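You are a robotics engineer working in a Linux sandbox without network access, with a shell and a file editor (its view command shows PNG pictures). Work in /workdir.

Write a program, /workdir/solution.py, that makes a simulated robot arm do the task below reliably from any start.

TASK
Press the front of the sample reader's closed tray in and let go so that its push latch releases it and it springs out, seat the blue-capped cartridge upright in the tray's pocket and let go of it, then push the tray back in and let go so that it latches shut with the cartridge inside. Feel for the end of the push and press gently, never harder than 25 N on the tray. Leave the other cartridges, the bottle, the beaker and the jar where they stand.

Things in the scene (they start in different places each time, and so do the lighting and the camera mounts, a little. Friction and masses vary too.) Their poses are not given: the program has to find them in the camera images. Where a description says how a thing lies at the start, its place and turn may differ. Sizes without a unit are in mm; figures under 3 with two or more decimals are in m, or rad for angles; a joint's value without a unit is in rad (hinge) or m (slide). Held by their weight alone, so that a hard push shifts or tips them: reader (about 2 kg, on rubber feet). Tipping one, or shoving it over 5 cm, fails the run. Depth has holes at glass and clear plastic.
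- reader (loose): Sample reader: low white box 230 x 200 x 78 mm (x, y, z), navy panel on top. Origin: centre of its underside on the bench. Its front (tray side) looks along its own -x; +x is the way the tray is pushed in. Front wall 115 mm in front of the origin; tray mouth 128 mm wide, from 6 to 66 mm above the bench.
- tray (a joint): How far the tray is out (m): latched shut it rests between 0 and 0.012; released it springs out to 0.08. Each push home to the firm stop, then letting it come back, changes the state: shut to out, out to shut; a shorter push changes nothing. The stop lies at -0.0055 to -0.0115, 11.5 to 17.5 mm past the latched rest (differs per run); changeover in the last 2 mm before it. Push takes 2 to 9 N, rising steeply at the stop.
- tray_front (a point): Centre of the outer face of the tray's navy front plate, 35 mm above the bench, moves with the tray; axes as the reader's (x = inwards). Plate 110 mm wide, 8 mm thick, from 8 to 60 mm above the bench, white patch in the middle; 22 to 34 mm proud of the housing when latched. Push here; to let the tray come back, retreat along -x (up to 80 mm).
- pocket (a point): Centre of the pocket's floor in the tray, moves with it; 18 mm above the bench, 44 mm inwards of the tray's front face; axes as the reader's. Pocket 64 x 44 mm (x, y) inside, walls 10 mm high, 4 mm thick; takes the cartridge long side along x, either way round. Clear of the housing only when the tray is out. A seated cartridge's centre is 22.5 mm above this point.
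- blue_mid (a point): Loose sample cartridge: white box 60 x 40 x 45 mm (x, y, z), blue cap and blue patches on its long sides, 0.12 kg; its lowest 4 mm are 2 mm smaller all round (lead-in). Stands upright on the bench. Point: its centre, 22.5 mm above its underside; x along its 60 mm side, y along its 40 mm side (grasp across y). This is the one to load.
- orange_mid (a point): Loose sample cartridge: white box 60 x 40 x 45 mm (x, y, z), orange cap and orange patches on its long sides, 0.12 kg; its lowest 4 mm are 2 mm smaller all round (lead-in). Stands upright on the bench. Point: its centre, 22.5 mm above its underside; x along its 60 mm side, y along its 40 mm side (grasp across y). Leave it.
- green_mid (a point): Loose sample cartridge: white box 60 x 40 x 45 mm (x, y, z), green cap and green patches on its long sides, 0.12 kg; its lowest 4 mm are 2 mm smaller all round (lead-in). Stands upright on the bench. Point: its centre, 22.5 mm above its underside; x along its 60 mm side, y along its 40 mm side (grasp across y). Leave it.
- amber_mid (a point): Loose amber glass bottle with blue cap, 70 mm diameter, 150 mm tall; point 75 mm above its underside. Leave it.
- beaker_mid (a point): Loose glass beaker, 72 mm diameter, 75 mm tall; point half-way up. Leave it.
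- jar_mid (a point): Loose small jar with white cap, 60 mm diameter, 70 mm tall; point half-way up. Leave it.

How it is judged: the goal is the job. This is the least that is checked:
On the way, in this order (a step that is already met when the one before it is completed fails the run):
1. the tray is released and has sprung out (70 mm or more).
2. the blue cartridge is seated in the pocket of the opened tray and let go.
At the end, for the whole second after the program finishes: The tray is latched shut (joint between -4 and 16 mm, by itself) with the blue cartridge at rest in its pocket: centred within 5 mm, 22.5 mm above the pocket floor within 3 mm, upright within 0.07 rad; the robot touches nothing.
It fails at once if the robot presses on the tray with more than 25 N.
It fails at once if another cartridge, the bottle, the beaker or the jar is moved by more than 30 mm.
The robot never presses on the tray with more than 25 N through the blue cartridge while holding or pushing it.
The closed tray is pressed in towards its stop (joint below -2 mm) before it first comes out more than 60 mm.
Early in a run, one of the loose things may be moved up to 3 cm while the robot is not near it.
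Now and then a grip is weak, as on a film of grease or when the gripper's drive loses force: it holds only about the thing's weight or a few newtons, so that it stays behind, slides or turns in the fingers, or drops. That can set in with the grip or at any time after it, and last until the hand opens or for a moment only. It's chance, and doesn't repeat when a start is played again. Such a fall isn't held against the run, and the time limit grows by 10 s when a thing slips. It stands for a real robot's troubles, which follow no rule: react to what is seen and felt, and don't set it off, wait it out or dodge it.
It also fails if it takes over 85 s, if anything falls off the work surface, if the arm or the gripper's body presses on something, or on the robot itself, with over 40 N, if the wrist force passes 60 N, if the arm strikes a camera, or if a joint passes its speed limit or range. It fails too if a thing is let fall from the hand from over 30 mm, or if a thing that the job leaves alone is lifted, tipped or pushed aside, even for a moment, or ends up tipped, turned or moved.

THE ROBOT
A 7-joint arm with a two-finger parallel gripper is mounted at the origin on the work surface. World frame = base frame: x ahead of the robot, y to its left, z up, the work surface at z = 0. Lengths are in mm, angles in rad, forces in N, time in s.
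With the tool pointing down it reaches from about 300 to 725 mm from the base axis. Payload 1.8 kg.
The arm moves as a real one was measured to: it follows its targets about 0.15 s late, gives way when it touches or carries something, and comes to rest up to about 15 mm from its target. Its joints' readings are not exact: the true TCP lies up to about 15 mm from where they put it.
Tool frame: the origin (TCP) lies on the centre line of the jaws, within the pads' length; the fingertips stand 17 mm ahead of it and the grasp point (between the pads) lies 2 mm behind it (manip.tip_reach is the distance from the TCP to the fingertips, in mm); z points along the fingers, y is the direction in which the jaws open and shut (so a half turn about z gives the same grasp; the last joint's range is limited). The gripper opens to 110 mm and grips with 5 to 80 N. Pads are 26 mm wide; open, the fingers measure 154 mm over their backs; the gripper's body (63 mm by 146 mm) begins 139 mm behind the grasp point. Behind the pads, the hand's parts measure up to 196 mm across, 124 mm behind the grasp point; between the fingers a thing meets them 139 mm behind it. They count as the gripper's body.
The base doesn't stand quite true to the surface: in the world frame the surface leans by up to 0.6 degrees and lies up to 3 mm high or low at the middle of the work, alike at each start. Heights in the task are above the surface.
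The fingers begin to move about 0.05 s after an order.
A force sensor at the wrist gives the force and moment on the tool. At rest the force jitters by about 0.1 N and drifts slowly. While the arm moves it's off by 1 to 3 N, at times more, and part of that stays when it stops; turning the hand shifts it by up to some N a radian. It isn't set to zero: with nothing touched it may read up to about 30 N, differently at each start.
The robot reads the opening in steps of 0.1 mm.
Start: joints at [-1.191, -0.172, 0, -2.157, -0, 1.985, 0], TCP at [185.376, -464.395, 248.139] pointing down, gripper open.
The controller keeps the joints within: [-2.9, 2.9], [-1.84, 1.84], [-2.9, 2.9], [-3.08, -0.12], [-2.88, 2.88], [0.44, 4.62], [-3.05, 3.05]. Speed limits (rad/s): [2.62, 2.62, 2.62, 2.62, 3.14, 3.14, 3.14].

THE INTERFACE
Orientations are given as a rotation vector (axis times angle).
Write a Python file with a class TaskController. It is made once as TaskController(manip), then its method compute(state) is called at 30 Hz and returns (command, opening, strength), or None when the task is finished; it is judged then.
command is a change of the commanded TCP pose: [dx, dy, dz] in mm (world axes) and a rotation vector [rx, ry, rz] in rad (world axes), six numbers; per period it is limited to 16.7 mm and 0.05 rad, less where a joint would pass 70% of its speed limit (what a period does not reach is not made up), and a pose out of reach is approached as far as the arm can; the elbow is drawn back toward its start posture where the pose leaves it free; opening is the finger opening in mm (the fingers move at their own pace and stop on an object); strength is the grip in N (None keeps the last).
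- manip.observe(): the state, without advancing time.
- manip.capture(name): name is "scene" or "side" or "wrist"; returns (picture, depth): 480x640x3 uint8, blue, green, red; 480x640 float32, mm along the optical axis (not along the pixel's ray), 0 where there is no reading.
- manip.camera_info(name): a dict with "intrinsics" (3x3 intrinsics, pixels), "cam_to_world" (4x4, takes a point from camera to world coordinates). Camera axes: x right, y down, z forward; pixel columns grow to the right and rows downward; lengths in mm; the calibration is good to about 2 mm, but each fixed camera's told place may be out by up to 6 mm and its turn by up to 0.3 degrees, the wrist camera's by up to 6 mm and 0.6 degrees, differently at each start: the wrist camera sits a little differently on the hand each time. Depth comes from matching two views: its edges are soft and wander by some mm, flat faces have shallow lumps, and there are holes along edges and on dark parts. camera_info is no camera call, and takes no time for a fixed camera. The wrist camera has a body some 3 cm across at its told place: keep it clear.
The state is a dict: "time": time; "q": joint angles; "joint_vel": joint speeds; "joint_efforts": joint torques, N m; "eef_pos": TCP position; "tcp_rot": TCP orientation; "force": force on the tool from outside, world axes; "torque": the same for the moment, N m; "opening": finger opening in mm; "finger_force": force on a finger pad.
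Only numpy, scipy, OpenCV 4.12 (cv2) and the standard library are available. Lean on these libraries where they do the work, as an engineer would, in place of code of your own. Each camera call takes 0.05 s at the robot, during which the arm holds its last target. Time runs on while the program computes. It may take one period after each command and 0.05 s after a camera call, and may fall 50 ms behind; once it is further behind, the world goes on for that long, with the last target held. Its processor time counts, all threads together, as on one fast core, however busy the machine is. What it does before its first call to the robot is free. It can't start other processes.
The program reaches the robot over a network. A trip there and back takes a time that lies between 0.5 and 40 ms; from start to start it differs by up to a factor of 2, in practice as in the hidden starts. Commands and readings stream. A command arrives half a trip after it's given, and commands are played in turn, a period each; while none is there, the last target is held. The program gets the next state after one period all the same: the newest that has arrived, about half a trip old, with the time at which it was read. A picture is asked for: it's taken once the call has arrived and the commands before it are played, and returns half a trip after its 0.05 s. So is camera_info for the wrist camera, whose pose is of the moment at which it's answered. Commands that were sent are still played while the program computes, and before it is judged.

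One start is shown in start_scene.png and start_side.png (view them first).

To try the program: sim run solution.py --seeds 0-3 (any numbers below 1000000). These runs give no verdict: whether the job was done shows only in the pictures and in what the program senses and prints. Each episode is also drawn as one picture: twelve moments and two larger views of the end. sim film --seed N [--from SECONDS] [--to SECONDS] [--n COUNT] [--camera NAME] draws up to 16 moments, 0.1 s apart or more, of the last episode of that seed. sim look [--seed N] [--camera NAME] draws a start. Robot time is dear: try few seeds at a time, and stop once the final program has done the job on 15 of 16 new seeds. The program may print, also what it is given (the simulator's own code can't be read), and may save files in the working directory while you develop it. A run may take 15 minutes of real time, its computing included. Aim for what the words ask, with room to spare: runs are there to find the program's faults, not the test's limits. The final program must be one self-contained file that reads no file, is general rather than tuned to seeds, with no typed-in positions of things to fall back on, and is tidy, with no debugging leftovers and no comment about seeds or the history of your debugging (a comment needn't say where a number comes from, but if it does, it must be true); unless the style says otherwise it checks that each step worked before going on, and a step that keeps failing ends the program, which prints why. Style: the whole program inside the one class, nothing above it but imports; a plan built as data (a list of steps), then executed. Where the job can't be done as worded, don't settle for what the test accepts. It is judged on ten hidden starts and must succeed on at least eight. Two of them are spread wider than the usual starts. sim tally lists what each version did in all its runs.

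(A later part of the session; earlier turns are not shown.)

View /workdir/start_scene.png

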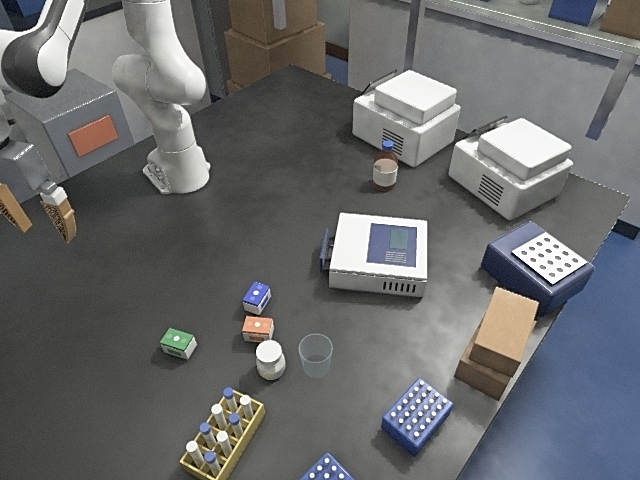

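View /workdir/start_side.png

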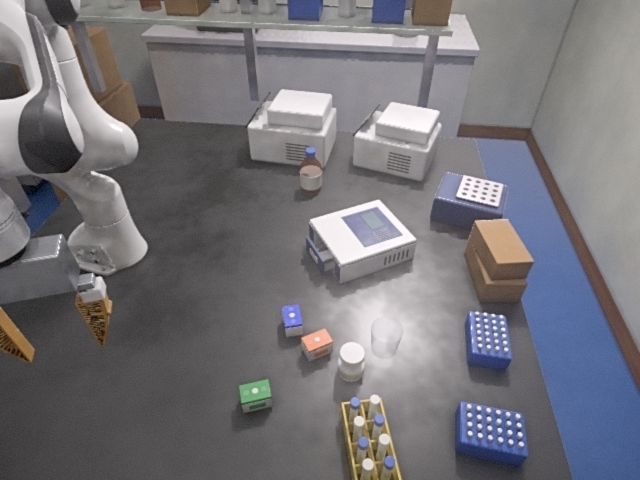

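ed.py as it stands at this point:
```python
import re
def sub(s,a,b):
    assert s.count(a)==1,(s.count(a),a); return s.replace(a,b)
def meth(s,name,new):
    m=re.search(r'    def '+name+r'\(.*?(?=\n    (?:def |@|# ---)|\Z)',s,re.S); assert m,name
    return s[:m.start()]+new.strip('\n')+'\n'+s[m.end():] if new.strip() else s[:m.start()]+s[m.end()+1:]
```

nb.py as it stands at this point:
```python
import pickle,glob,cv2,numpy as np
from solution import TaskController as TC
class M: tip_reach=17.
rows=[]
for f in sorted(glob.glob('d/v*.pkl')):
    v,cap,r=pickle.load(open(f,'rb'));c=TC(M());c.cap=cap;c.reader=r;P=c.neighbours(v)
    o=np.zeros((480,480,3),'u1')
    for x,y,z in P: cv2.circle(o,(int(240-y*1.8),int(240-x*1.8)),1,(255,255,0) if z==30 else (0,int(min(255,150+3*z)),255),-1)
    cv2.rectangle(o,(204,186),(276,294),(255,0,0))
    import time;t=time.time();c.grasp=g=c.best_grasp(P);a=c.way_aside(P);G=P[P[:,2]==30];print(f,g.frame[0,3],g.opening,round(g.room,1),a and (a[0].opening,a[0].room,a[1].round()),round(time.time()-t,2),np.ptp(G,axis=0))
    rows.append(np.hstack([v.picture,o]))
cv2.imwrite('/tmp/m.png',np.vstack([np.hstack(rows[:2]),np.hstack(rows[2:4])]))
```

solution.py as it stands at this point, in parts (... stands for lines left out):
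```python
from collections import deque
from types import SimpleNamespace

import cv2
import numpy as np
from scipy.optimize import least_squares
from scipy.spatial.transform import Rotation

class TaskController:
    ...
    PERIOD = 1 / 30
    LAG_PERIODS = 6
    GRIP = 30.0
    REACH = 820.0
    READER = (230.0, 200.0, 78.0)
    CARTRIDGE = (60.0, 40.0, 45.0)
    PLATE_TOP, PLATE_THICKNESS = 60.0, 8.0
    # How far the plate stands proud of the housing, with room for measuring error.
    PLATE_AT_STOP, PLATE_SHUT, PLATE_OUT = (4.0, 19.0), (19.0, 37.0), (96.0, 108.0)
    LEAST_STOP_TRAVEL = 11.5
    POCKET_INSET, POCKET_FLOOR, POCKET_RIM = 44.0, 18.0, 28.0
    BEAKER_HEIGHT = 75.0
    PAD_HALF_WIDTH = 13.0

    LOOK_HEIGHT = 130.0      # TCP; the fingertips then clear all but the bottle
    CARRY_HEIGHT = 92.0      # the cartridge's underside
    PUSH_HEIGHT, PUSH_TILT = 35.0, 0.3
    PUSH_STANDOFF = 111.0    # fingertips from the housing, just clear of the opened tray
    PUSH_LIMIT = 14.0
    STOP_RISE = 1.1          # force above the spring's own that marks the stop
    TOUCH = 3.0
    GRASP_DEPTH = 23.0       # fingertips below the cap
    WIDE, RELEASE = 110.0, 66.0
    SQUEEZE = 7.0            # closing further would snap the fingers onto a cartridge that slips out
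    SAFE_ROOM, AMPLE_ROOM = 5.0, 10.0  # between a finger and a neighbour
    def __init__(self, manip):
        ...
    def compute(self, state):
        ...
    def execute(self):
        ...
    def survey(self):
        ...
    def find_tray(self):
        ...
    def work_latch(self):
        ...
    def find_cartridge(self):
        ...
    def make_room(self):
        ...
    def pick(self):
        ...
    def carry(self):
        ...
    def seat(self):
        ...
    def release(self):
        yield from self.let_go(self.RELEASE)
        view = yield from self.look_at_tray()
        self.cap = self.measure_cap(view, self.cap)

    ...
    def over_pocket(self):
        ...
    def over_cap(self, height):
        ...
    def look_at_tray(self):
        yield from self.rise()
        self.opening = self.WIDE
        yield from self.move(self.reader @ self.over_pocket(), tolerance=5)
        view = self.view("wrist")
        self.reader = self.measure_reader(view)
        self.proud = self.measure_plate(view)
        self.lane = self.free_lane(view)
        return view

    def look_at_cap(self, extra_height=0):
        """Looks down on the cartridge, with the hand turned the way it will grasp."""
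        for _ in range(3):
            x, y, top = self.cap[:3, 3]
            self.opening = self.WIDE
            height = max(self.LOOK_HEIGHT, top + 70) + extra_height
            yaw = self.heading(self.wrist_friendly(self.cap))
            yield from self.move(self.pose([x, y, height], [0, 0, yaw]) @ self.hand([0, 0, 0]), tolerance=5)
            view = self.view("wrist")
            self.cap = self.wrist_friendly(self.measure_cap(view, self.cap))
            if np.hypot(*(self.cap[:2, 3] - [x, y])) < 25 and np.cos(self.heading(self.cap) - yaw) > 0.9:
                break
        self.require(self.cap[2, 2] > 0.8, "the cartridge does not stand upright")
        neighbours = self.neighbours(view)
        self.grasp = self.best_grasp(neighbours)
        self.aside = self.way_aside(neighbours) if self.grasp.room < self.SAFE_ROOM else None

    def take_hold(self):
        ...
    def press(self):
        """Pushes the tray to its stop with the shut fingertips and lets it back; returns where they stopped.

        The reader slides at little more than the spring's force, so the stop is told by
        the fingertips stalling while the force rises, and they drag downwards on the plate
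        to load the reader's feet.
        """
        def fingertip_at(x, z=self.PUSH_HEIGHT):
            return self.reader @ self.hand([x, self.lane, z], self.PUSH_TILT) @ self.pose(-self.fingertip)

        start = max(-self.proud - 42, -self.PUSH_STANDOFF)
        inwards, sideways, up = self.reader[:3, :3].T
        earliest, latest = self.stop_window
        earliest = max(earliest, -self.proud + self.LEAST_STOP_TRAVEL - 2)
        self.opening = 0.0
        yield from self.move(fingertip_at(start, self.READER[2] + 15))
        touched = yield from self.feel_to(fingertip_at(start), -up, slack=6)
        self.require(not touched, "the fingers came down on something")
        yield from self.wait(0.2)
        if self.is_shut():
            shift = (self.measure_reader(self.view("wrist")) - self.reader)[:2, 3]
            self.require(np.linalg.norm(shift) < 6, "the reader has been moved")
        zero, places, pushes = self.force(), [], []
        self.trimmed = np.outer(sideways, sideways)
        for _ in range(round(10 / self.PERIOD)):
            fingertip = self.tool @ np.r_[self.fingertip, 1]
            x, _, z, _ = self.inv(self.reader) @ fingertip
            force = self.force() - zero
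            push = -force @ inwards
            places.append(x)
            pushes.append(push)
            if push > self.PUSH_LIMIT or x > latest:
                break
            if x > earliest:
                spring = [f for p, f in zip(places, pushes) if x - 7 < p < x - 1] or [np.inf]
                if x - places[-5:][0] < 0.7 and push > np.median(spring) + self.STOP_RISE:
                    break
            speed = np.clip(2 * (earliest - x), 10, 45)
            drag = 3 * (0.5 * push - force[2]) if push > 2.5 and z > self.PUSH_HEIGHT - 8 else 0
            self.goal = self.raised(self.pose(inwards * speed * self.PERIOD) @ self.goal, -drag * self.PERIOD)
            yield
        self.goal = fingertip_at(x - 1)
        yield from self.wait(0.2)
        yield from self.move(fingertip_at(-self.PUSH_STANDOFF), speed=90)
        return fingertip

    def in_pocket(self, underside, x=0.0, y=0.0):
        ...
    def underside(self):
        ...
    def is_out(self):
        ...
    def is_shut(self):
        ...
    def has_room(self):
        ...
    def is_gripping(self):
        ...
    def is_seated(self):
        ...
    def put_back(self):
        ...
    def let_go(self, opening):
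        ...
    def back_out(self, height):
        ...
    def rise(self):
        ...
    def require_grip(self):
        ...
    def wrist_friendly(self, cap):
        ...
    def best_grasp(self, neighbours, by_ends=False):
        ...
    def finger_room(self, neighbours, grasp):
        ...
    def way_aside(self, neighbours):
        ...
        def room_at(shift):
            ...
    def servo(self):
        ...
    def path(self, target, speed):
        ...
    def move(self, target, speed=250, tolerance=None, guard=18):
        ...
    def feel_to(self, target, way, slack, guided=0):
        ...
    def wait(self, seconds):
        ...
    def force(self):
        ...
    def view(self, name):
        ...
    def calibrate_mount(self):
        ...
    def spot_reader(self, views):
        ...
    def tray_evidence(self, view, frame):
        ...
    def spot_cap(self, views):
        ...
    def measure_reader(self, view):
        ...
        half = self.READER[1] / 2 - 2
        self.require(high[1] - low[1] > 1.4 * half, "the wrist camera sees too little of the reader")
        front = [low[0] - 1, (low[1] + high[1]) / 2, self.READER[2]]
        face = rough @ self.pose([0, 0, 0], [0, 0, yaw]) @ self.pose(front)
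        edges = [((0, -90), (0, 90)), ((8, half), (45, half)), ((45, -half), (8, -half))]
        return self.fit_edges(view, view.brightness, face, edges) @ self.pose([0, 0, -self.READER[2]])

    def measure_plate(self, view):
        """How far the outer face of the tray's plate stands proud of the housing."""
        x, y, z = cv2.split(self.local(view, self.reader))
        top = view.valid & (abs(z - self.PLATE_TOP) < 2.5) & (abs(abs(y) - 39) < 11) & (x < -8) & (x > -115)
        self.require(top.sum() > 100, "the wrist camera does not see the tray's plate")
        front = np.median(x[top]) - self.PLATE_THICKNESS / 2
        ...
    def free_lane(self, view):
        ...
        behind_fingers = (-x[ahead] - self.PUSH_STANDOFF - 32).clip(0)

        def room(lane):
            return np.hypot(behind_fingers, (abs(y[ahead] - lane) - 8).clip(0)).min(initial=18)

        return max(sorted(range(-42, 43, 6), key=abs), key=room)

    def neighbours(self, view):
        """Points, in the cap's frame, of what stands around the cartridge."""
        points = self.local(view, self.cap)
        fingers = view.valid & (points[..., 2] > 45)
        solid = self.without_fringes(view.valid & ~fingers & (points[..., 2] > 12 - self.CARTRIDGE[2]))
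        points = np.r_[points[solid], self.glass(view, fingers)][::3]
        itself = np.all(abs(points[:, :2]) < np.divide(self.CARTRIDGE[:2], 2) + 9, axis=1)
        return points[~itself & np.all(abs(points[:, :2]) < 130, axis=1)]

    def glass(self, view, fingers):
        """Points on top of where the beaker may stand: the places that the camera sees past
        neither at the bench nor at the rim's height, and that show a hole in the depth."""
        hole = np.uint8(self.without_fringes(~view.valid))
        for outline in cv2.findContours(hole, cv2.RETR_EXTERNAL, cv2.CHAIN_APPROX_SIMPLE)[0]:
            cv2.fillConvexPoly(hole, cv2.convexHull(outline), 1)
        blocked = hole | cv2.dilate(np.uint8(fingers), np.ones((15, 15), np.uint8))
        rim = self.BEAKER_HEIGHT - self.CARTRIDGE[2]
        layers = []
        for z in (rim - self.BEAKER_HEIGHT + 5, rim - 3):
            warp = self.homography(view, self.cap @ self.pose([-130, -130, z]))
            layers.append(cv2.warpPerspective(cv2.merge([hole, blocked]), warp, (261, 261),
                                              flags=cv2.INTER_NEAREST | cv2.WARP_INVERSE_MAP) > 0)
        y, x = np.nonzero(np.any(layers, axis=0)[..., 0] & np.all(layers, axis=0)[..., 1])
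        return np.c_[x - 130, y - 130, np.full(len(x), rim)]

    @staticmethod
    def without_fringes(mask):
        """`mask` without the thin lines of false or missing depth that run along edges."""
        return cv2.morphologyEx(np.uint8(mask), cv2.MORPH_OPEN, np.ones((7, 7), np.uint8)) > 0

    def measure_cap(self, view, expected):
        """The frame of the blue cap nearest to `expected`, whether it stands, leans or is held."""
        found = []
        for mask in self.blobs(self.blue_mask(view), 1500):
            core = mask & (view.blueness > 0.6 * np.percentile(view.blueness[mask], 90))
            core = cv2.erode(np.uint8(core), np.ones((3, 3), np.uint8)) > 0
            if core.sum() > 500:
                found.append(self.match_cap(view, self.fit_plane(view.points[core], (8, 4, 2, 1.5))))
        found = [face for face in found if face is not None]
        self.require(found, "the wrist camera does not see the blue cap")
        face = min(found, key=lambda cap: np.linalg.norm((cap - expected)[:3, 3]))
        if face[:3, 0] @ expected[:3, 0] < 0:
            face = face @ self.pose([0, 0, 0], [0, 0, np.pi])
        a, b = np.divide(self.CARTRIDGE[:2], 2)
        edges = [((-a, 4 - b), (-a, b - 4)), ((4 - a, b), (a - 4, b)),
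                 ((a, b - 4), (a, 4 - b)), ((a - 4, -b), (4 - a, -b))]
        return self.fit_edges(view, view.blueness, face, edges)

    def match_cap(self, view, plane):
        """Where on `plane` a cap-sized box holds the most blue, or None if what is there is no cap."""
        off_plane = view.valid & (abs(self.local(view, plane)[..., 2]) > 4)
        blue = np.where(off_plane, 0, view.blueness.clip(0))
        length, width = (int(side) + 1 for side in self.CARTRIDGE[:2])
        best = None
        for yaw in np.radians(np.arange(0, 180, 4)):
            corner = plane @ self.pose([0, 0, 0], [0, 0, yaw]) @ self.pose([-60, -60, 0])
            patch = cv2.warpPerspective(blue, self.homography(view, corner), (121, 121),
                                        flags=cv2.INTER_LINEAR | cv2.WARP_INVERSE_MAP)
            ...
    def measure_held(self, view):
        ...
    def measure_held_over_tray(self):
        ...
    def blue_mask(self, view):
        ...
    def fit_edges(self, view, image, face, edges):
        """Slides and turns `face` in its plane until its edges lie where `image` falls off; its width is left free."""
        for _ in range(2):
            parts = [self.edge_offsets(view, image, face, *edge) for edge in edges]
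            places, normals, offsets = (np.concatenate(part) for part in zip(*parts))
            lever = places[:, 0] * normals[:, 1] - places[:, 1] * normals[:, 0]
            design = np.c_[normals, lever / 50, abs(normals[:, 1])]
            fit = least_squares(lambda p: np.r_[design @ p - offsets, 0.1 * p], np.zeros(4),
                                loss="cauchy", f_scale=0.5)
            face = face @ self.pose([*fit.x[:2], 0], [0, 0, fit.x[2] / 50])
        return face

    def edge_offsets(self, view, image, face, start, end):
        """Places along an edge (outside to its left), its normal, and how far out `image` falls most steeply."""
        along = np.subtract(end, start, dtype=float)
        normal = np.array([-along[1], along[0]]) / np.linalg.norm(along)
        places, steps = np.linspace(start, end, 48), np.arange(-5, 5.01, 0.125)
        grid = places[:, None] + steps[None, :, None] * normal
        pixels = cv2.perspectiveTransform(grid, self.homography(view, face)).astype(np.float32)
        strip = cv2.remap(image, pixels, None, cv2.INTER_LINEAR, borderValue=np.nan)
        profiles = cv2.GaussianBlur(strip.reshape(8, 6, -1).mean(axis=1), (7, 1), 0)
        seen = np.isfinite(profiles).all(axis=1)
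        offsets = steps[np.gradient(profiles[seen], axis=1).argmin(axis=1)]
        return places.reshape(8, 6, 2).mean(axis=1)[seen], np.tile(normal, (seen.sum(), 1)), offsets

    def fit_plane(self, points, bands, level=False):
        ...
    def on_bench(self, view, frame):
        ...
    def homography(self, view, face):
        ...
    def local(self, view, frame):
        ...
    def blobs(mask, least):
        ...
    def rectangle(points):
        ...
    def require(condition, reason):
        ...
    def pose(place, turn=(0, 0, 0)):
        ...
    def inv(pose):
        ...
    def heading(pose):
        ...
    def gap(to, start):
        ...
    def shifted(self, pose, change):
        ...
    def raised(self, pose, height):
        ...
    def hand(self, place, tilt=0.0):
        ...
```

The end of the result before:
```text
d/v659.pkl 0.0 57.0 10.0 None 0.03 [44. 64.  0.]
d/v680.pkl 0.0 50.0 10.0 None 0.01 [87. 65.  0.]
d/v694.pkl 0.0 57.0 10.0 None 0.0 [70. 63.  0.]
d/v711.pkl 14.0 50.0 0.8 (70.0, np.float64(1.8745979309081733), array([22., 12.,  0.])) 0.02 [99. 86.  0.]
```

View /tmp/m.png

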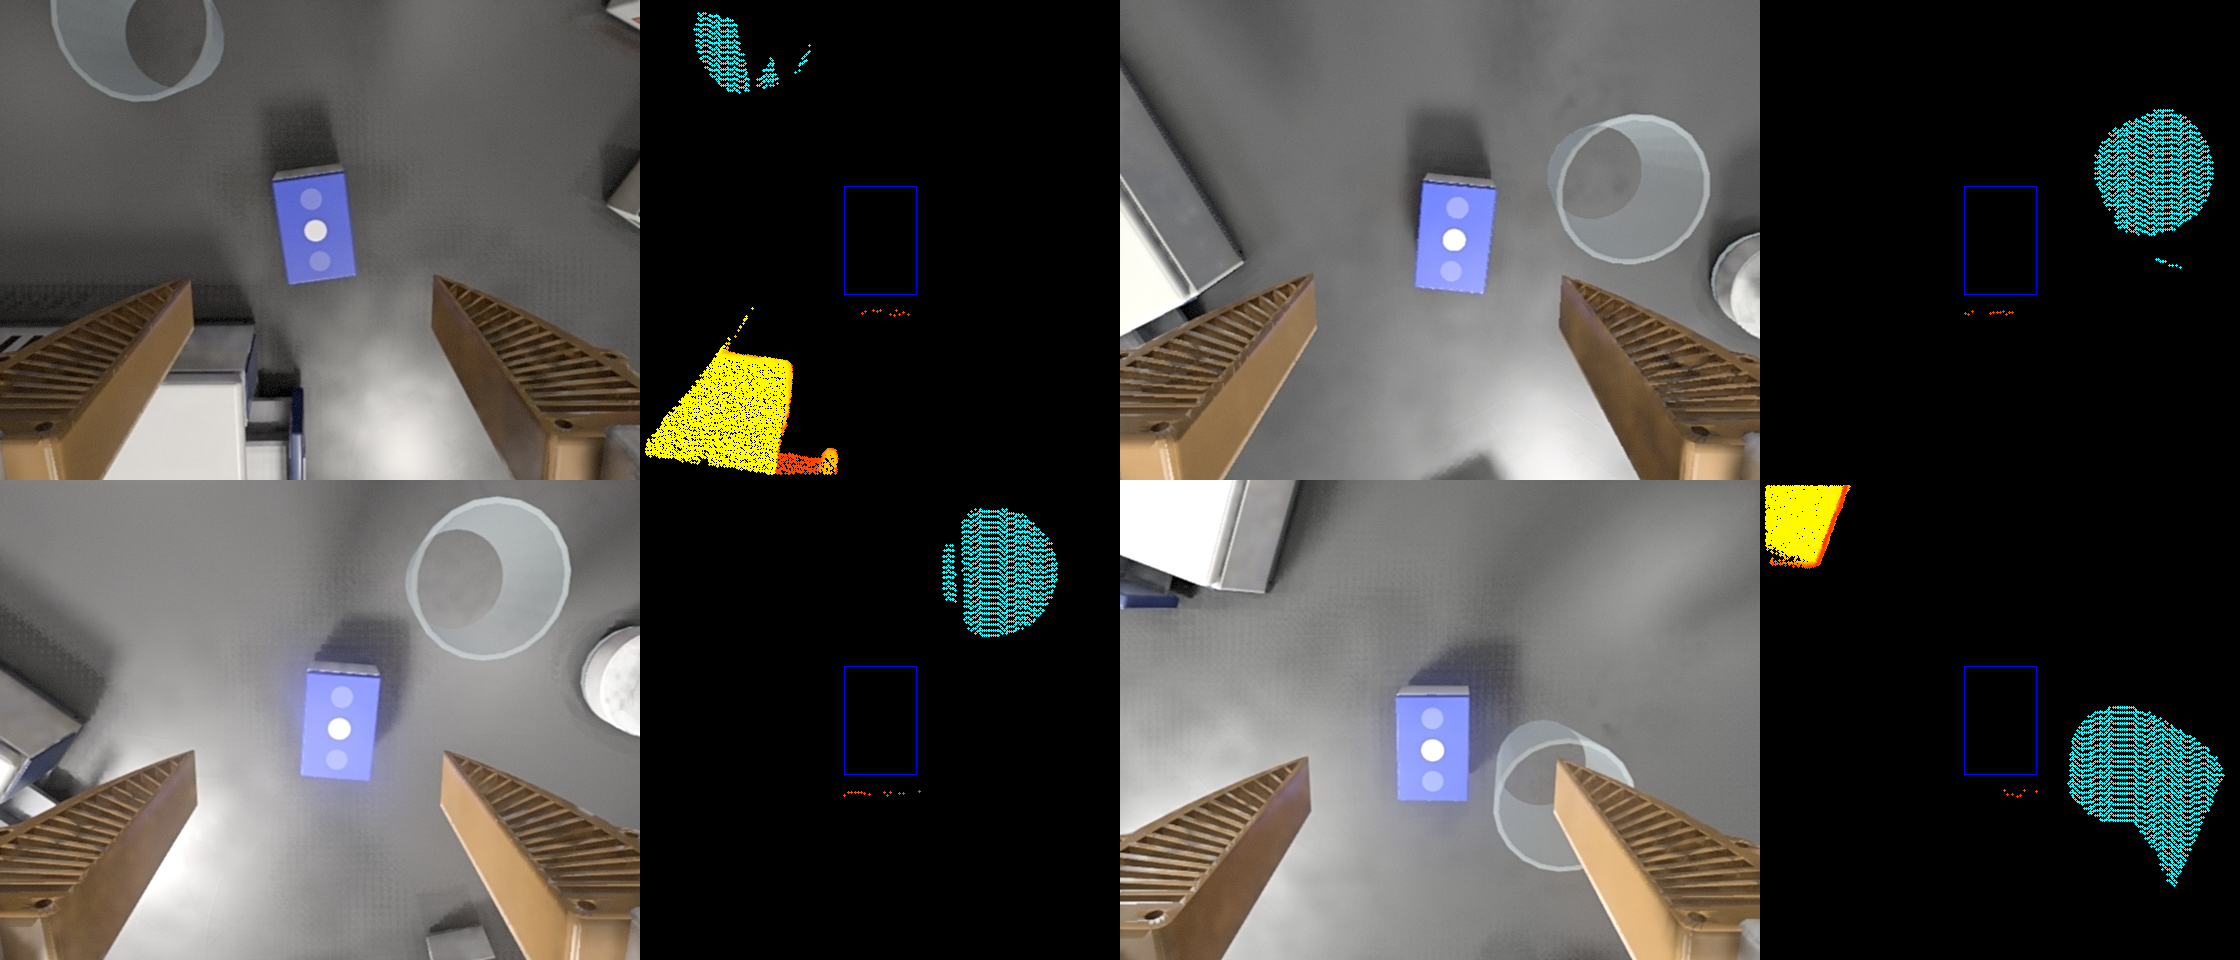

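```bash
cd /workdir; python3 - <<'E'
from ed import *
s=open('solution.py').read()
s=meth(s,'neighbours','''
    def neighbours(self, view):
        """Points, in the cap's frame, of what stands around the cartridge."""
        points = self.local(view, self.cap)
        fingers = view.valid & (points[..., 2] > 45)
        solid = np.uint8(self.without_fringes(view.valid & ~fingers & (points[..., 2] > 12 - self.CARTRIDGE[2])))
        half = np.divide(self.CARTRIDGE[:2], 2) + 6
        outline = cv2.perspectiveTransform(half * [[(1, 1), (1, -1), (-1, -1), (-1, 1)]], self.homography(view, self.cap))
        cv2.fillConvexPoly(solid, np.int32(outline), 0)
        points = np.r_[points[solid > 0], self.glass(view, fingers)][::3]
        itself = np.all(abs(points[:, :2]) < half, axis=1)
        return points[~itself & np.all(abs(points[:, :2]) < 130, axis=1)]
''')
s=sub(s,'''        outline = cv2.perspectiveTransform(half * [[(1, 1), (1, -1), (-1, -1), (-1, 1)]], self.homography(view, self.cap))
        cv2.fillConvexPoly(solid, np.int32(outline), 0)
''','''        corners = half * [[(1, 1), (1, -1), (-1, -1), (-1, 1)]]
        cv2.fillConvexPoly(solid, np.int32(cv2.perspectiveTransform(corners, self.homography(view, self.cap))), 0)
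''')
s=meth(s,'glass','''
    def glass(self, view, fingers):
        """Points on top of where the beaker may stand: the places that show a hole in the depth, and that
        the camera sees past neither at the rim's height nor, allowing for the narrower foot, at the bench."""
        hole = np.uint8(self.without_fringes(~view.valid))
        hole = cv2.morphologyEx(hole, cv2.MORPH_CLOSE, np.ones((25, 25), np.uint8))
        for outline in cv2.findContours(hole, cv2.RETR_EXTERNAL, cv2.CHAIN_APPROX_SIMPLE)[0]:
            cv2.fillConvexPoly(hole, cv2.convexHull(outline), 1)
        blocked = hole | cv2.dilate(np.uint8(fingers), np.ones((15, 15), np.uint8))
        bench, top = -self.CARTRIDGE[2], self.BEAKER_HEIGHT - self.CARTRIDGE[2]
        foot, rim = (cv2.warpPerspective(cv2.merge([hole, blocked]),
                                         self.homography(view, self.cap @ self.pose([-130, -130, z])), (261, 261),
                                         flags=cv2.INTER_NEAREST | cv2.WARP_INVERSE_MAP) for z in (bench, top))
        foot = cv2.dilate(foot, cv2.getStructuringElement(cv2.MORPH_ELLIPSE, (13, 13)))
        y, x = np.nonzero((foot | rim)[..., 0] & (foot & rim)[..., 1])
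        return np.c_[x - 130, y - 130, np.full(len(x), top)]
''')
open('solution.py','w').write(s)
E
python3 nb.py; cat > rec.py <<'E'

Base=TaskController
class TaskController(Base):
    def look_at_cap(s,**k):
        yield from super().look_at_cap(**k)
        print(round(s.state['time'],1),s.cap[:2,3].round(),'shift',s.grasp.frame[0,3],s.grasp.opening,'room',round(s.grasp.room,1),s.aside and (s.aside[0].opening,s.aside[0].room,s.aside[1].round()))
E
cat solution.py rec.py > dev.py; sim run dev.py --seeds 2015,8,130 | cut -c1-150; sim tally | tail -1
```

View /tmp/m.png

```text
d/v659.pkl 0.0 57.0 10.0 None 0.06 [46. 69.  0.]
d/v680.pkl -7.0 50.0 10.0 None 0.01 [96. 69.  0.]
d/v694.pkl 0.0 57.0 10.0 None 0.01 [ 71. 101.   0.]
d/v711.pkl 14.0 50.0 -2.2 (77.0, np.float64(10.0), array([22., 12.,  0.])) 0.04 [114.  96.   0.]
seed 2015: ran (64.86 s, 0.12 s of it while the program computed)
  peaks (forces smoothed over 0.04 s; joint_speed as a share of its limit): {'wrist_N': 9.65, 'joint_speed': 0.61}
  printed:
    18.2 [ 712. -125.] shift 14.0 50.0 room -2.2 (77.0, np.float64(10.0), array([22., 12.,  0.]))
    33.0 [ 704. -101.] shift 0.0 50.0 room 10.0 None
    Done: the tray is latched with the blue cartridge inside.
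seed 8: ran (49.28 s)
  peaks (forces smoothed over 0.04 s; joint_speed as a share of its limit): {'wrist_N': 9.78, 'joint_speed': 0.62}
  printed:
    16.9 [ 680. -138.] shift -7.0 50.0 room 10.0 None
    Done: the tray is latched with the blue cartridge inside.
seed 130: ran (53.53 s, 0.2 s of it while the program computed)
  peaks (forces smoothed over 0.04 s; joint_speed as a share of its limit): {'wrist_N': 9.96, 'joint_speed': 0.61}
  printed:
    18.3 [ 662. -262.] shift 14.0 50.0 room 10.0 None
    Done: the tray is latched with the blue cartridge inside.
seed 8 drawn, picture: /workdir/pics/film_92_8.png
seed 130 drawn, picture: /workdir/pics/film_92_130.png
seed 2015 drawn, picture: /workdir/pics/film_92_2015.png
3 run
The program as it stands hasn't run.
```

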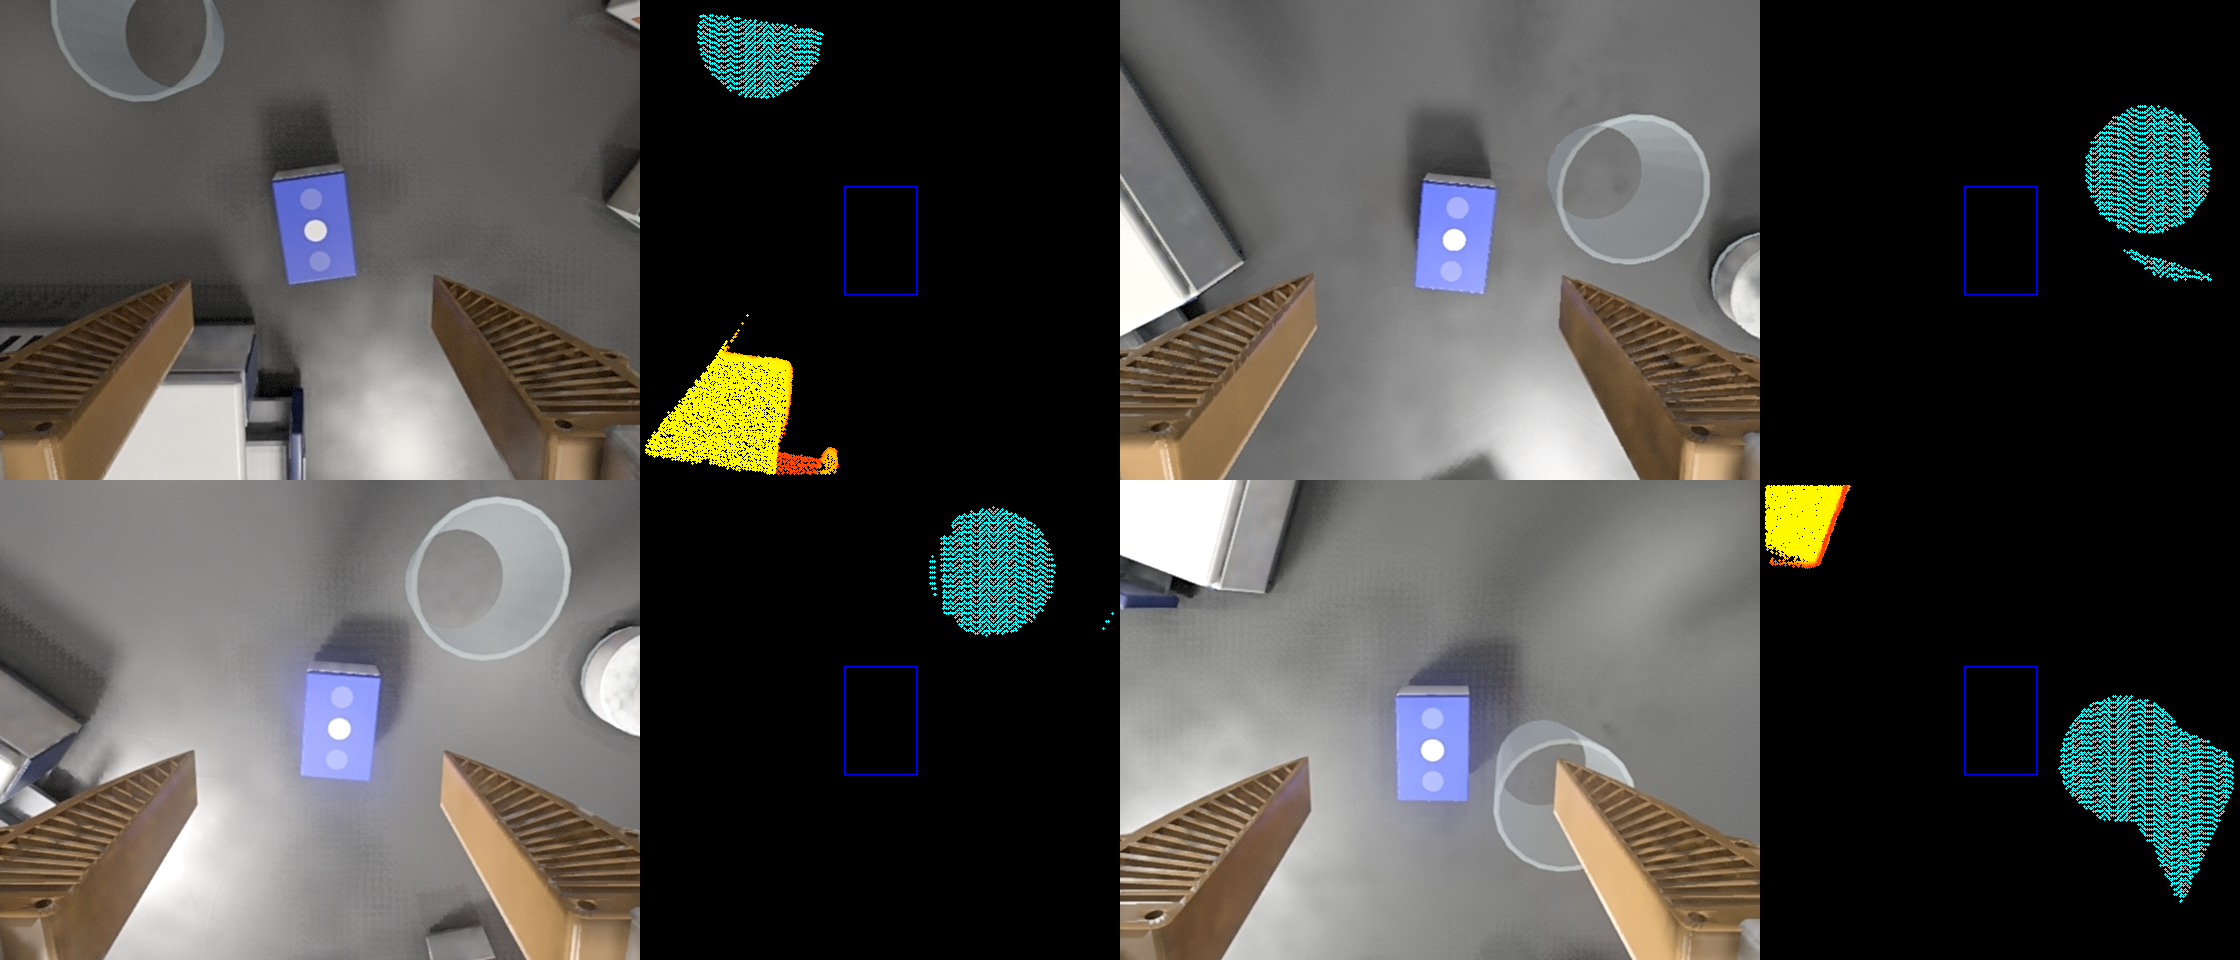

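```bash
cd /workdir; sim tally | tail -3; awk 'length>120' solution.py; sim run solution.py --seeds 3000-3015 | grep -vE "printed:|drawn" | sed 's/peaks (.*): //' | cut -c1-140; sim tally | tail -1
```

```text
version 16, dev.py: 4 runs, on seeds 8,10,2000,2015; peak wrist force 2 N, highest fall 0 mm, largest shift of a thing to be left alone 0 mm
version 17, dev.py: 3 runs, on seeds 8,130,2015; peak wrist force 10 N, highest fall 0 mm, largest shift of a thing to be left alone 0 mm
The program as it stands hasn't run.
seed 3000: ran (50.24 s, 0.1 s of it while the program computed)
  {'wrist_N': 9.93, 'joint_speed': 0.49}
    Done: the tray is latched with the blue cartridge inside.
seed 3001: ran (52.35 s, 0.1 s of it while the program computed)
  {'wrist_N': 9.96, 'joint_speed': 0.61}
    Done: the tray is latched with the blue cartridge inside.
seed 3002: ran (52.25 s, 0.15 s of it while the program computed)
  {'wrist_N': 9.6, 'joint_speed': 0.55}
    Done: the tray is latched with the blue cartridge inside.
seed 3003: ran (52.98 s, 0.1 s of it while the program computed)
  {'wrist_N': 9.7, 'joint_speed': 0.51}
    Done: the tray is latched with the blue cartridge inside.
seed 3004: ran (55.19 s, 0.05 s of it while the program computed)
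  {'wrist_N': 9.59, 'joint_speed': 0.56}
    Done: the tray is latched with the blue cartridge inside.
seed 3005: ran (49.1 s, 0.05 s of it while the program computed)
  {'wrist_N': 9.97, 'joint_speed': 0.63}
    Done: the tray is latched with the blue cartridge inside.
seed 3006: ran (32.17 s)
  {'wrist_N': 4.7, 'joint_speed': 0.54}
    9.9 s: 'open tray' failed: the reader has been moved
    16.9 s: 'open tray' failed: the reader has been moved
    23.8 s: 'open tray' failed: the reader has been moved
    30.8 s: 'open tray' failed: the reader has been moved
    Giving up: 'open tray' keeps failing: the reader has been moved
seed 3007: ran (68.62 s, 0.17 s of it while the program computed)
  {'wrist_N': 9.6, 'joint_speed': 0.54}
    27.3 s: 'pick' failed: the cartridge slipped in the fingers
    Done: the tray is latched with the blue cartridge inside.
seed 3008: ran (52.48 s, 0.05 s of it while the program computed)
  {'wrist_N': 9.49, 'joint_speed': 0.65}
    Done: the tray is latched with the blue cartridge inside.
seed 3009: ran (50.33 s, 0.17 s of it while the program computed)
  {'wrist_N': 10.84, 'joint_speed': 0.57}
    Done: the tray is latched with the blue cartridge inside.
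seed 3010: ran (52.18 s, 0.12 s of it while the program computed)
  {'wrist_N': 11.81, 'joint_speed': 0.47}
    Done: the tray is latched with the blue cartridge inside.
seed 3011: ran (47.51 s, 0.06 s of it while the program computed)
  {'wrist_N': 9.63, 'joint_speed': 0.61}
    Done: the tray is latched with the blue cartridge inside.
seed 3012: ran (50.72 s)
  {'wrist_N': 10.6, 'joint_speed': 0.55}
    Done: the tray is latched with the blue cartridge inside.
seed 3013: ran (51.7 s, 0.15 s of it while the program computed)
  {'wrist_N': 10.81, 'joint_speed': 0.53}
    Done: the tray is latched with the blue cartridge inside.
seed 3014: ran (53.83 s)
  {'wrist_N': 8.95, 'joint_speed': 0.61}
    23.5 s: 'pick' failed: the wrist camera does not see the blue cap
    33.0 s: 'pick' failed: the wrist camera does not see the blue cap
    42.5 s: 'pick' failed: the wrist camera does not see the blue cap
    52.4 s: 'pick' failed: the wrist camera does not see the blue cap
    Giving up: 'pick' keeps failing: the wrist camera does not see the blue cap
seed 3015: ran (52.35 s, 0.15 s of it while the program computed)
  {'wrist_N': 10.42, 'joint_speed': 0.47}
    Done: the tray is latched with the blue cartridge inside.
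16 run
version 18, solution.py as it stands: 16 runs, on seeds 3000-3015; peak wrist force 12 N, highest fall 0 mm, largest shift of a thing to be left alone 0 mm
```

```bash
cd /workdir; rm d/*; cat > rec.py <<'E'

import pickle
Base=TaskController
class TaskController(Base):
    def __init__(s,m):
        super().__init__(m)
        for p in s.plan: p['tries']=1
    def view(s,n):
        v=super().view(n); s.last=v; return v
    def compute(s,st):
        r=super().compute(st)
        if r is None and s.cap is not None: pickle.dump((s.last,s.cap,s.reader,s.proud),open('d/f%d.pkl'%s.cap[0,3],'wb'))
        return r
    def press(s):
        s.views=[]
        return (yield from super().press())
    def measure_reader(s,v):
        r=super().measure_reader(v);print((s.inv(s.reader)@r)[:3,3].round(1),s.heading(s.inv(s.reader)@r).round(3),s.proud)
        pickle.dump((v,s.cap,s.reader,s.proud),open('d/r%d_%d.pkl'%(s.cap[0,3],s.state['time']),'wb'));return r
E
cat solution.py rec.py > dev.py; sim run dev.py --seeds 3006,3014 | cut -c1-150; ls d; python3 -c "
import pickle,glob,cv2,numpy as np
ims=[]
for f in sorted(glob.glob('d/f*'))+sorted(glob.glob('d/r*')):
    v=pickle.load(open(f,'rb'))[0];im=v.picture.copy();cv2.putText(im,f,(5,470),0,.7,(0,255,255),2);ims.append(im)
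    if 'f' in f[2]: ims.append(cv2.applyColorMap(np.uint8(np.clip((v.blueness+20)*2,0,255)),cv2.COLORMAP_TURBO)*v.valid[...,None])
ims+=[ims[0]*0]*(-len(ims)%3)
cv2.imwrite('/tmp/m.png',np.vstack([np.hstack(ims[i:i+3]) for i in range(0,len(ims),3)]))"
```

View /tmp/m.png

```text
seed 3006: ran (11.36 s)
  peaks (forces smoothed over 0.04 s; joint_speed as a share of its limit): {'wrist_N': 4.57, 'joint_speed': 0.51}
  printed:
    [-14.7 -15.    6.7] -0.009 None
    [ -5.3 -10.   -1.8] -0.026 28.743080139160156
    [-0.4 -0.6  0.3] -0.002 28.743080139160156
    9.9 s: 'open tray' failed: the reader has been moved
    Giving up: 'open tray' keeps failing: the reader has been moved
seed 3014: ran (24.93 s)
  peaks (forces smoothed over 0.04 s; joint_speed as a share of its limit): {'wrist_N': 8.95, 'joint_speed': 0.61}
  printed:
    [ 6.6 15.9  5.4] 0.005 None
    [1.8 0.8 1. ] -0.001 33.70576477050781
    [-5.2  1.  -1. ] 0.005 33.708438873291016
    [-0.6 -0.6 -0.1] 0.001 33.708438873291016
    23.5 s: 'pick' failed: the wrist camera does not see the blue cap
    Giving up: 'pick' keeps failing: the wrist camera does not see the blue cap
seed 3006 drawn, picture: /workdir/pics/film_110_3006.png
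seed 3014 drawn, picture: /workdir/pics/film_110_3014.png
2 run
f514.pkl
f555.pkl
r514_3.pkl
r514_7.pkl
r514_9.pkl
r553_15.pkl
r553_3.pkl
r553_5.pkl
r553_9.pkl
```

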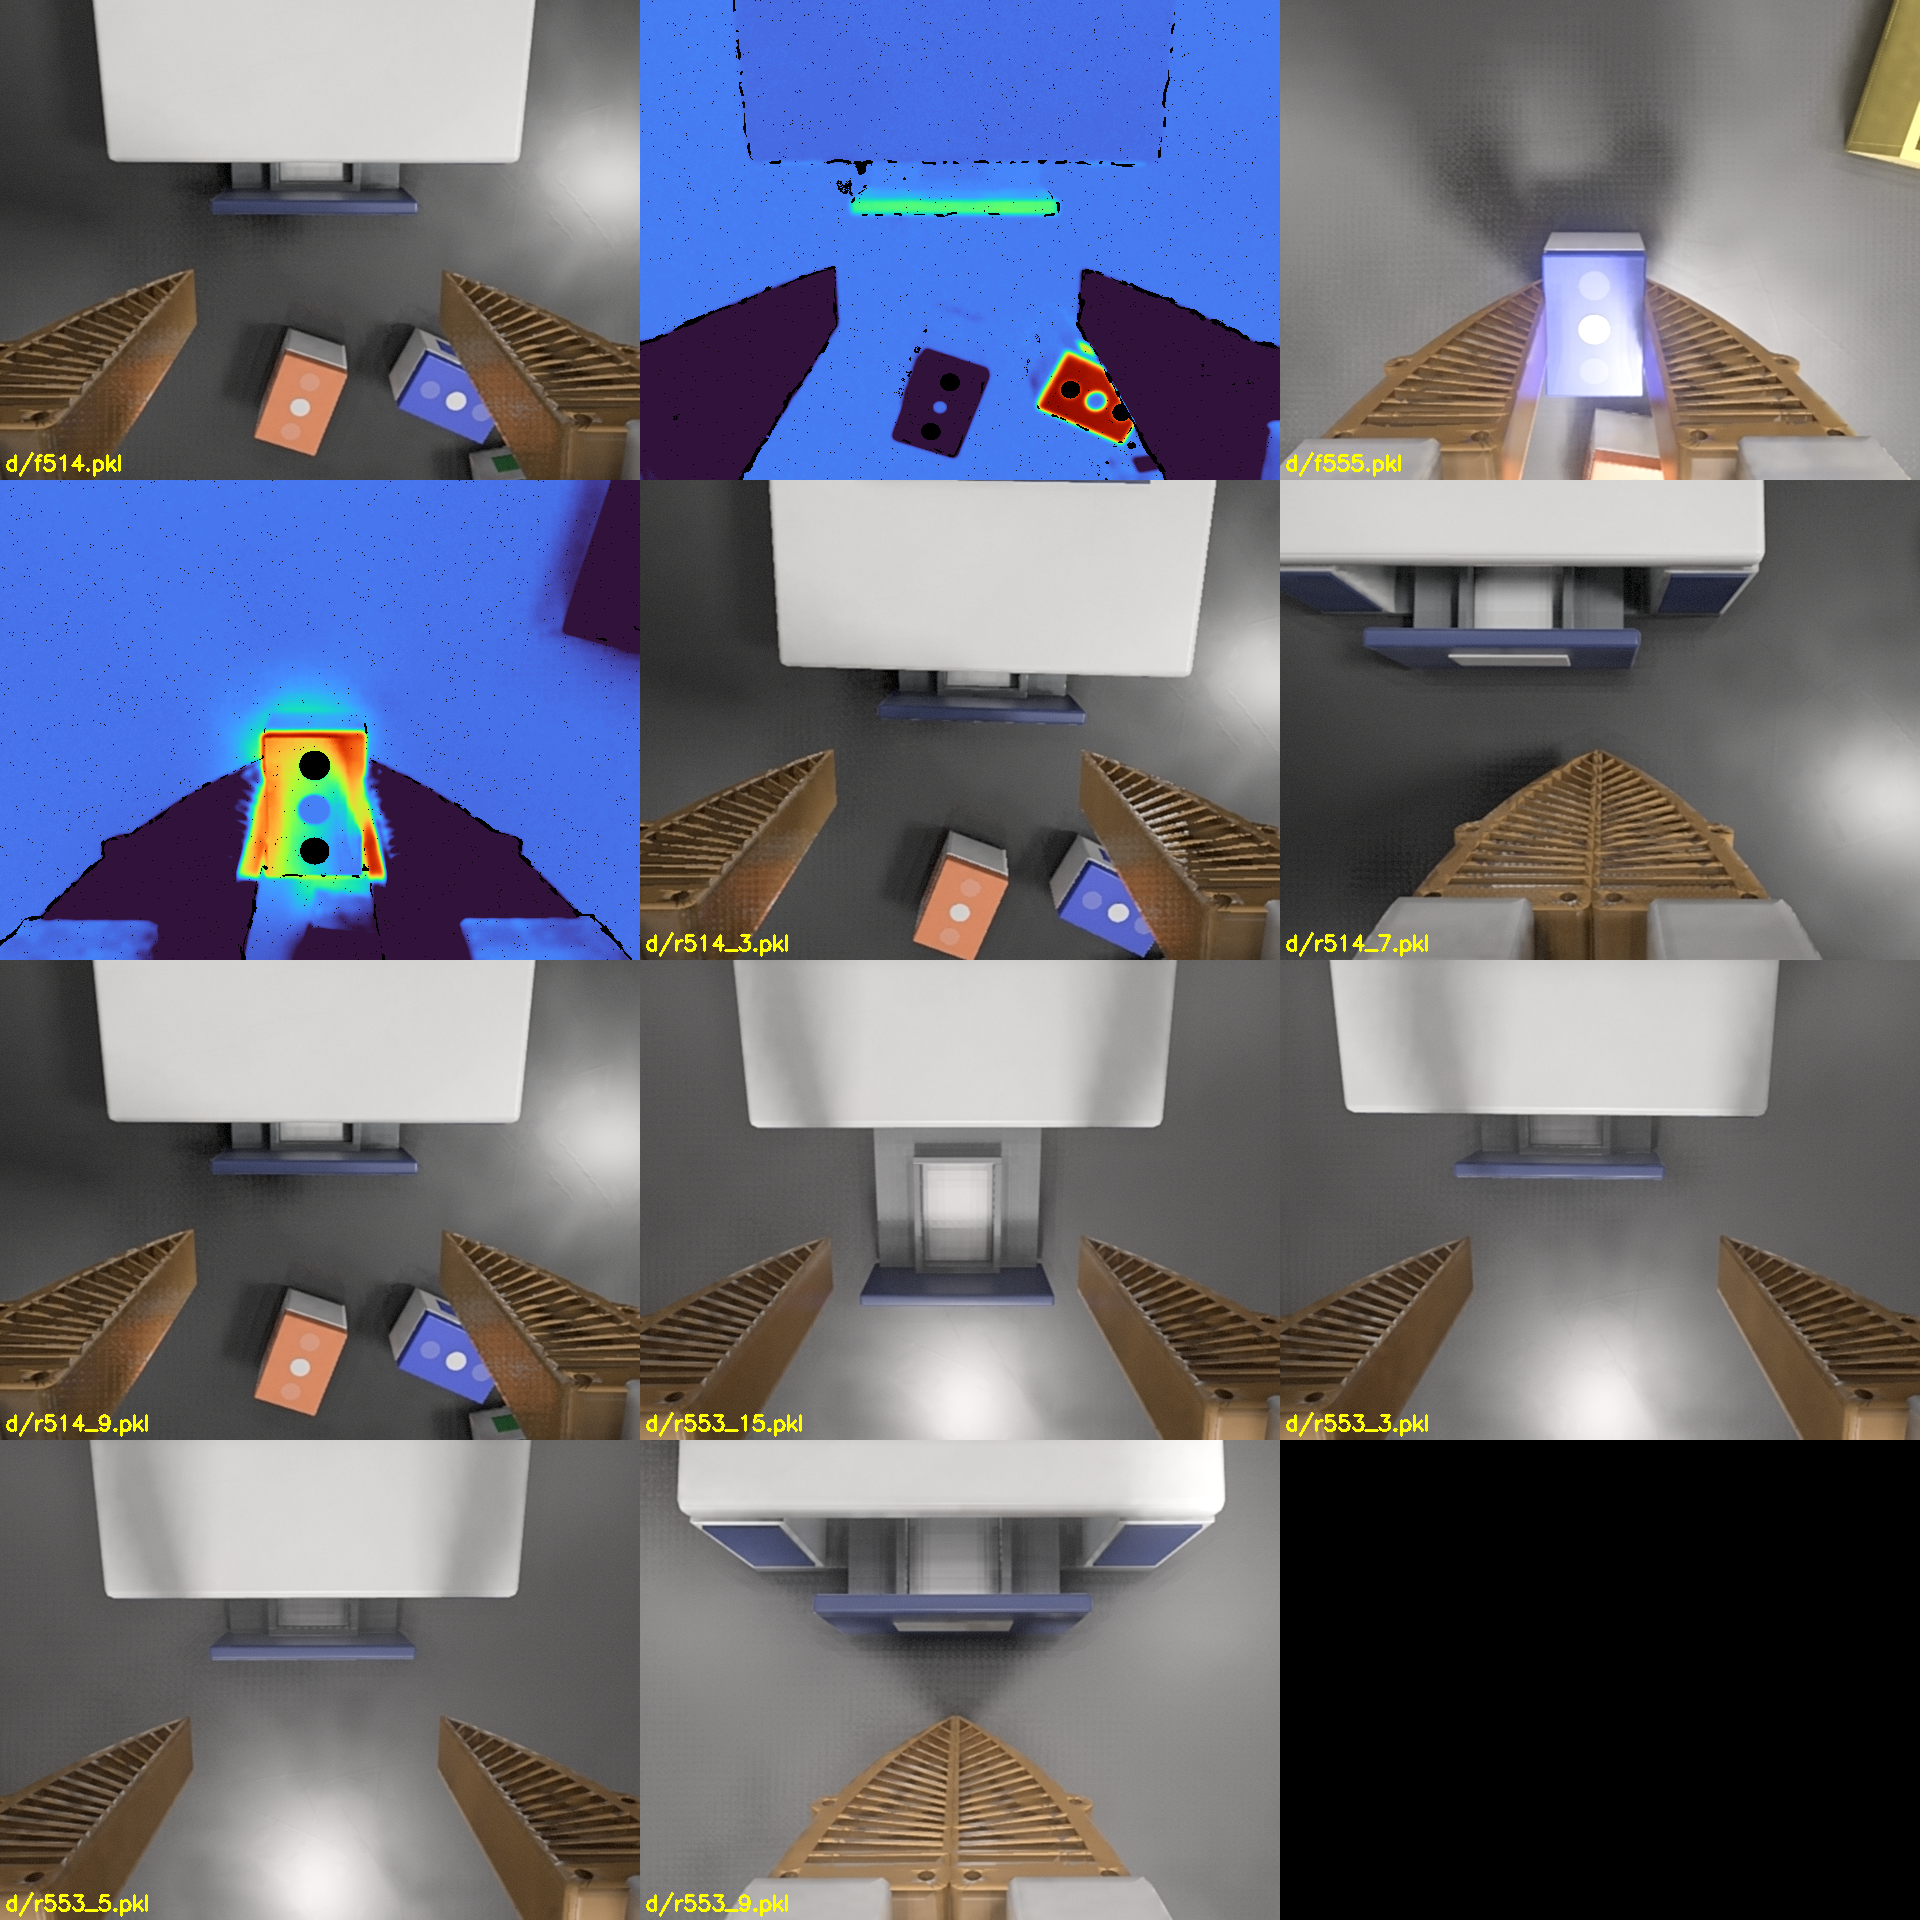

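```bash
cd /workdir; cp solution.py /tmp/v18.py; python3 - <<'E'
from ed import *
s=open('solution.py').read()
s=meth(s,'measure_cap','''
    def measure_cap(self, view, expected):
        """The frame of the blue cap nearest to `expected`, whether it stands, leans or is held.

        It is placed by its two clear windows, which are holes in the depth however the glare falls.
        """
        found = []
        for pair in combinations(self.windows(view), 2):
            if abs(np.linalg.norm(pair[0] - pair[1]) - self.WINDOW_SPACING) > 5:
                continue
            spine = np.zeros(view.valid.shape, np.uint8)
            ends = np.array([view.K @ (self.inv(view.camera) @ np.r_[window, 1])[:3] for window in pair])
            pixels = ends[:, :2] / ends[:, 2:]
            cv2.line(spine, *np.int32(pixels).tolist(), 1, round(22 * view.K[0, 0] / ends[0, 2]))
            face = (spine > 0) & view.valid
            if np.median(view.blueness[face]) > 3:
                plane = self.fit_plane(view.points[face], (4, 2, 1.5))
                first, second = cv2.perspectiveTransform(pixels[None], self.inv(self.homography(view, plane)))[0]
                found.append(plane @ self.pose([*(first + second) / 2, 0], [0, 0, np.arctan2(*(first - second)[::-1])]))
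        self.require(found, "the wrist camera does not see the blue cap")
        cap = min(found, key=lambda cap: np.linalg.norm((cap - expected)[:3, 3]))
        return cap if cap[:3, 0] @ expected[:3, 0] > 0 else cap @ self.pose([0, 0, 0], [0, 0, np.pi])
''')
s=meth(s,'match_cap','''
    def windows(self, view):
        """The world points of the round, window-sized holes in the depth."""
        found = []
        holes = np.uint8(self.without_fringes(~view.valid))
        for outline in cv2.findContours(holes, cv2.RETR_EXTERNAL, cv2.CHAIN_APPROX_NONE)[0]:
            centre, axes, _ = cv2.fitEllipse(outline)
            if min(axes) < 0.6 * max(axes) or max(axes) > 60:
                continue
            disc = cv2.circle(np.zeros_like(holes), np.int32(centre).tolist(), round(0.7 * max(axes)), 1, -1)
            rim = view.points[(disc > 0) & view.valid]
            if len(rim):
                depth = np.median((rim - view.camera[:3, 3]) @ view.camera[:3, 2])
                if abs(max(axes) * depth / view.K[0, 0] - self.WINDOW_DIAMETER) < 3:
                    found.append((view.camera @ np.r_[depth * np.linalg.solve(view.K, [*centre, 1]), 1])[:3])
        return found
''')
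s=sub(s,"from types import","from itertools import combinations\nfrom types import")
s=sub(s,"    BEAKER_HEIGHT = 75.0\n","    WINDOW_SPACING, WINDOW_DIAMETER = 35.0, 12.0\n    BEAKER_HEIGHT = 75.0\n")
s=meth(s,'measure_plate','''
    def plate_top(self, view):
        """The middle of the top of the tray's plate, from depth alone, as x and y in the reader's frame."""
        x, y, z = cv2.split(self.local(view, self.reader))
        top = view.valid & (abs(z - self.PLATE_TOP) < 3) & (abs(y) < 62) & (x < -8) & (x > -115)
        ends = top & (abs(abs(y) - 39) < 11)
        self.require(ends.sum() > 100, "the wrist camera does not see the tray's plate")
        middle = np.median(x[ends])
        return middle, np.mean(np.percentile(y[top & (abs(x - middle) < 4)], [1, 99]))

    def measure_plate(self, view):
        """How far the outer face of the tray's plate stands proud of the housing."""
        front = self.plate_top(view)[0] - self.PLATE_THICKNESS / 2
        face = self.reader @ self.pose([front, 0, self.PLATE_TOP])
        offsets = self.edge_offsets(view, view.blueness, face, (0, -48), (0, 48))[2]
        return (np.median(offsets) if len(offsets) else 0) - front
''')
s=sub(s,'''            shift = (self.measure_reader(self.view("wrist")) - self.reader)[:2, 3]
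            self.require(np.linalg.norm(shift) < 6, "the reader has been moved")
''','''            x, y = self.plate_top(self.view("wrist"))
            self.require(abs(x - self.PLATE_THICKNESS / 2 + self.proud) < 5 and abs(y) < 6, "the reader has been moved")
''')
s=sub(s,"lie where `image` falls off; its width is left free.","lie where `image` falls off.")
s=sub(s,"design = np.c_[normals, lever / 50, abs(normals[:, 1])]","design = np.c_[normals, lever / 50]")
s=sub(s,"np.zeros(4),\n","np.zeros(3),\n")
s=sub(s,'''        seen = np.isfinite(profiles).all(axis=1)
        offsets = steps[np.gradient(profiles[seen], axis=1).argmin(axis=1)]
''','''        slopes = np.gradient(profiles, steps, axis=1)
        seen = slopes.min(axis=1) < -8
        offsets = steps[slopes[seen].argmin(axis=1)]
''')
s=sub(s,'''"""Places along an edge (outside to its left), its normal, and how far out `image` falls most steeply."""''','''"""Places where an edge (outside to its left) shows, its normal, and how far out `image` falls most steeply."""''')
open('solution.py','w').write(s)
E
cat > cmp.py <<'E'
import pickle,glob,cv2,numpy as np,sys
sys.path.insert(0,'/tmp');import v18
from solution import TaskController as TC
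np.set_printoptions(precision=2,suppress=True)
class M: tip_reach=17.
for f in sorted(glob.glob('d/*.pkl')):
    v,cap,r,pr=pickle.load(open(f,'rb'));o=[]
    c=TC(M());k=v18.TaskController(M());c.reader=k.reader=r;c.proud=k.proud=pr
    if f[2]=='f':
        W=c.windows(v);o+=[len(W),[round(np.linalg.norm(a-b),1) for a in W for b in W if a[0]<b[0]]]
        try:o+=[(c.inv(v.tool)@c.measure_cap(v,v.tool))[:3].ravel()]
        except RuntimeError as e:o+=[e]
    else:
        if f[-6:-4] not in('_7',) and f!='d/r553_9.pkl':
            a,b=c.measure_reader(v),k.measure_reader(v);c.reader=a;o+=[c.gap(a,b),c.measure_plate(v),k.measure_plate(v)]
        o+=['top',np.array(c.plate_top(v))+[-4,0],pr]
    print(f,*o)
E
python3 cmp.py
```

```text
d/f514.pkl 4 [np.float64(117.6), np.float64(90.3), np.float64(36.1), np.float64(34.9), np.float64(106.8), np.float64(73.6)] [  0.56  -0.19  -0.81 -87.42  -0.58  -0.79  -0.22  83.49  -0.6    0.59
  -0.55  77.65]
d/f555.pkl 2 [np.float64(36.1)] [ 1.    0.   -0.   -0.57  0.   -1.   -0.    0.01 -0.    0.   -1.   -9.29]
d/r514_3.pkl [-0.03  0.03 -0.   -0.    0.    0.  ] 28.69523048400879 44.40995788574219 top [-28.32   0.36] None
d/r514_7.pkl top [-31.49   0.45] 28.743080139160156
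d/r514_9.pkl [-0.02 -0.   -0.    0.   -0.   -0.  ] 28.697729110717773 29.433521270751953 top [-28.2    0.11] 28.743080139160156
d/r553_15.pkl [ 0.33 -0.23  0.01 -0.    0.    0.  ] 101.92323303222656 102.51026916503906 top [-100.67   -0.02] 33.708438873291016
d/r553_3.pkl [ 0.41 -0.26  0.01  0.   -0.   -0.  ] 33.70586013793945 28.225460052490234 top [-33.08   0.52] None
d/r553_5.pkl [ 0.37 -0.22  0.01 -0.    0.    0.  ] 33.86488342285156 32.42982864379883 top [-33.61  -0.23] 33.70576477050781
d/r553_9.pkl top [-36.51   0.65] 33.708438873291016
```

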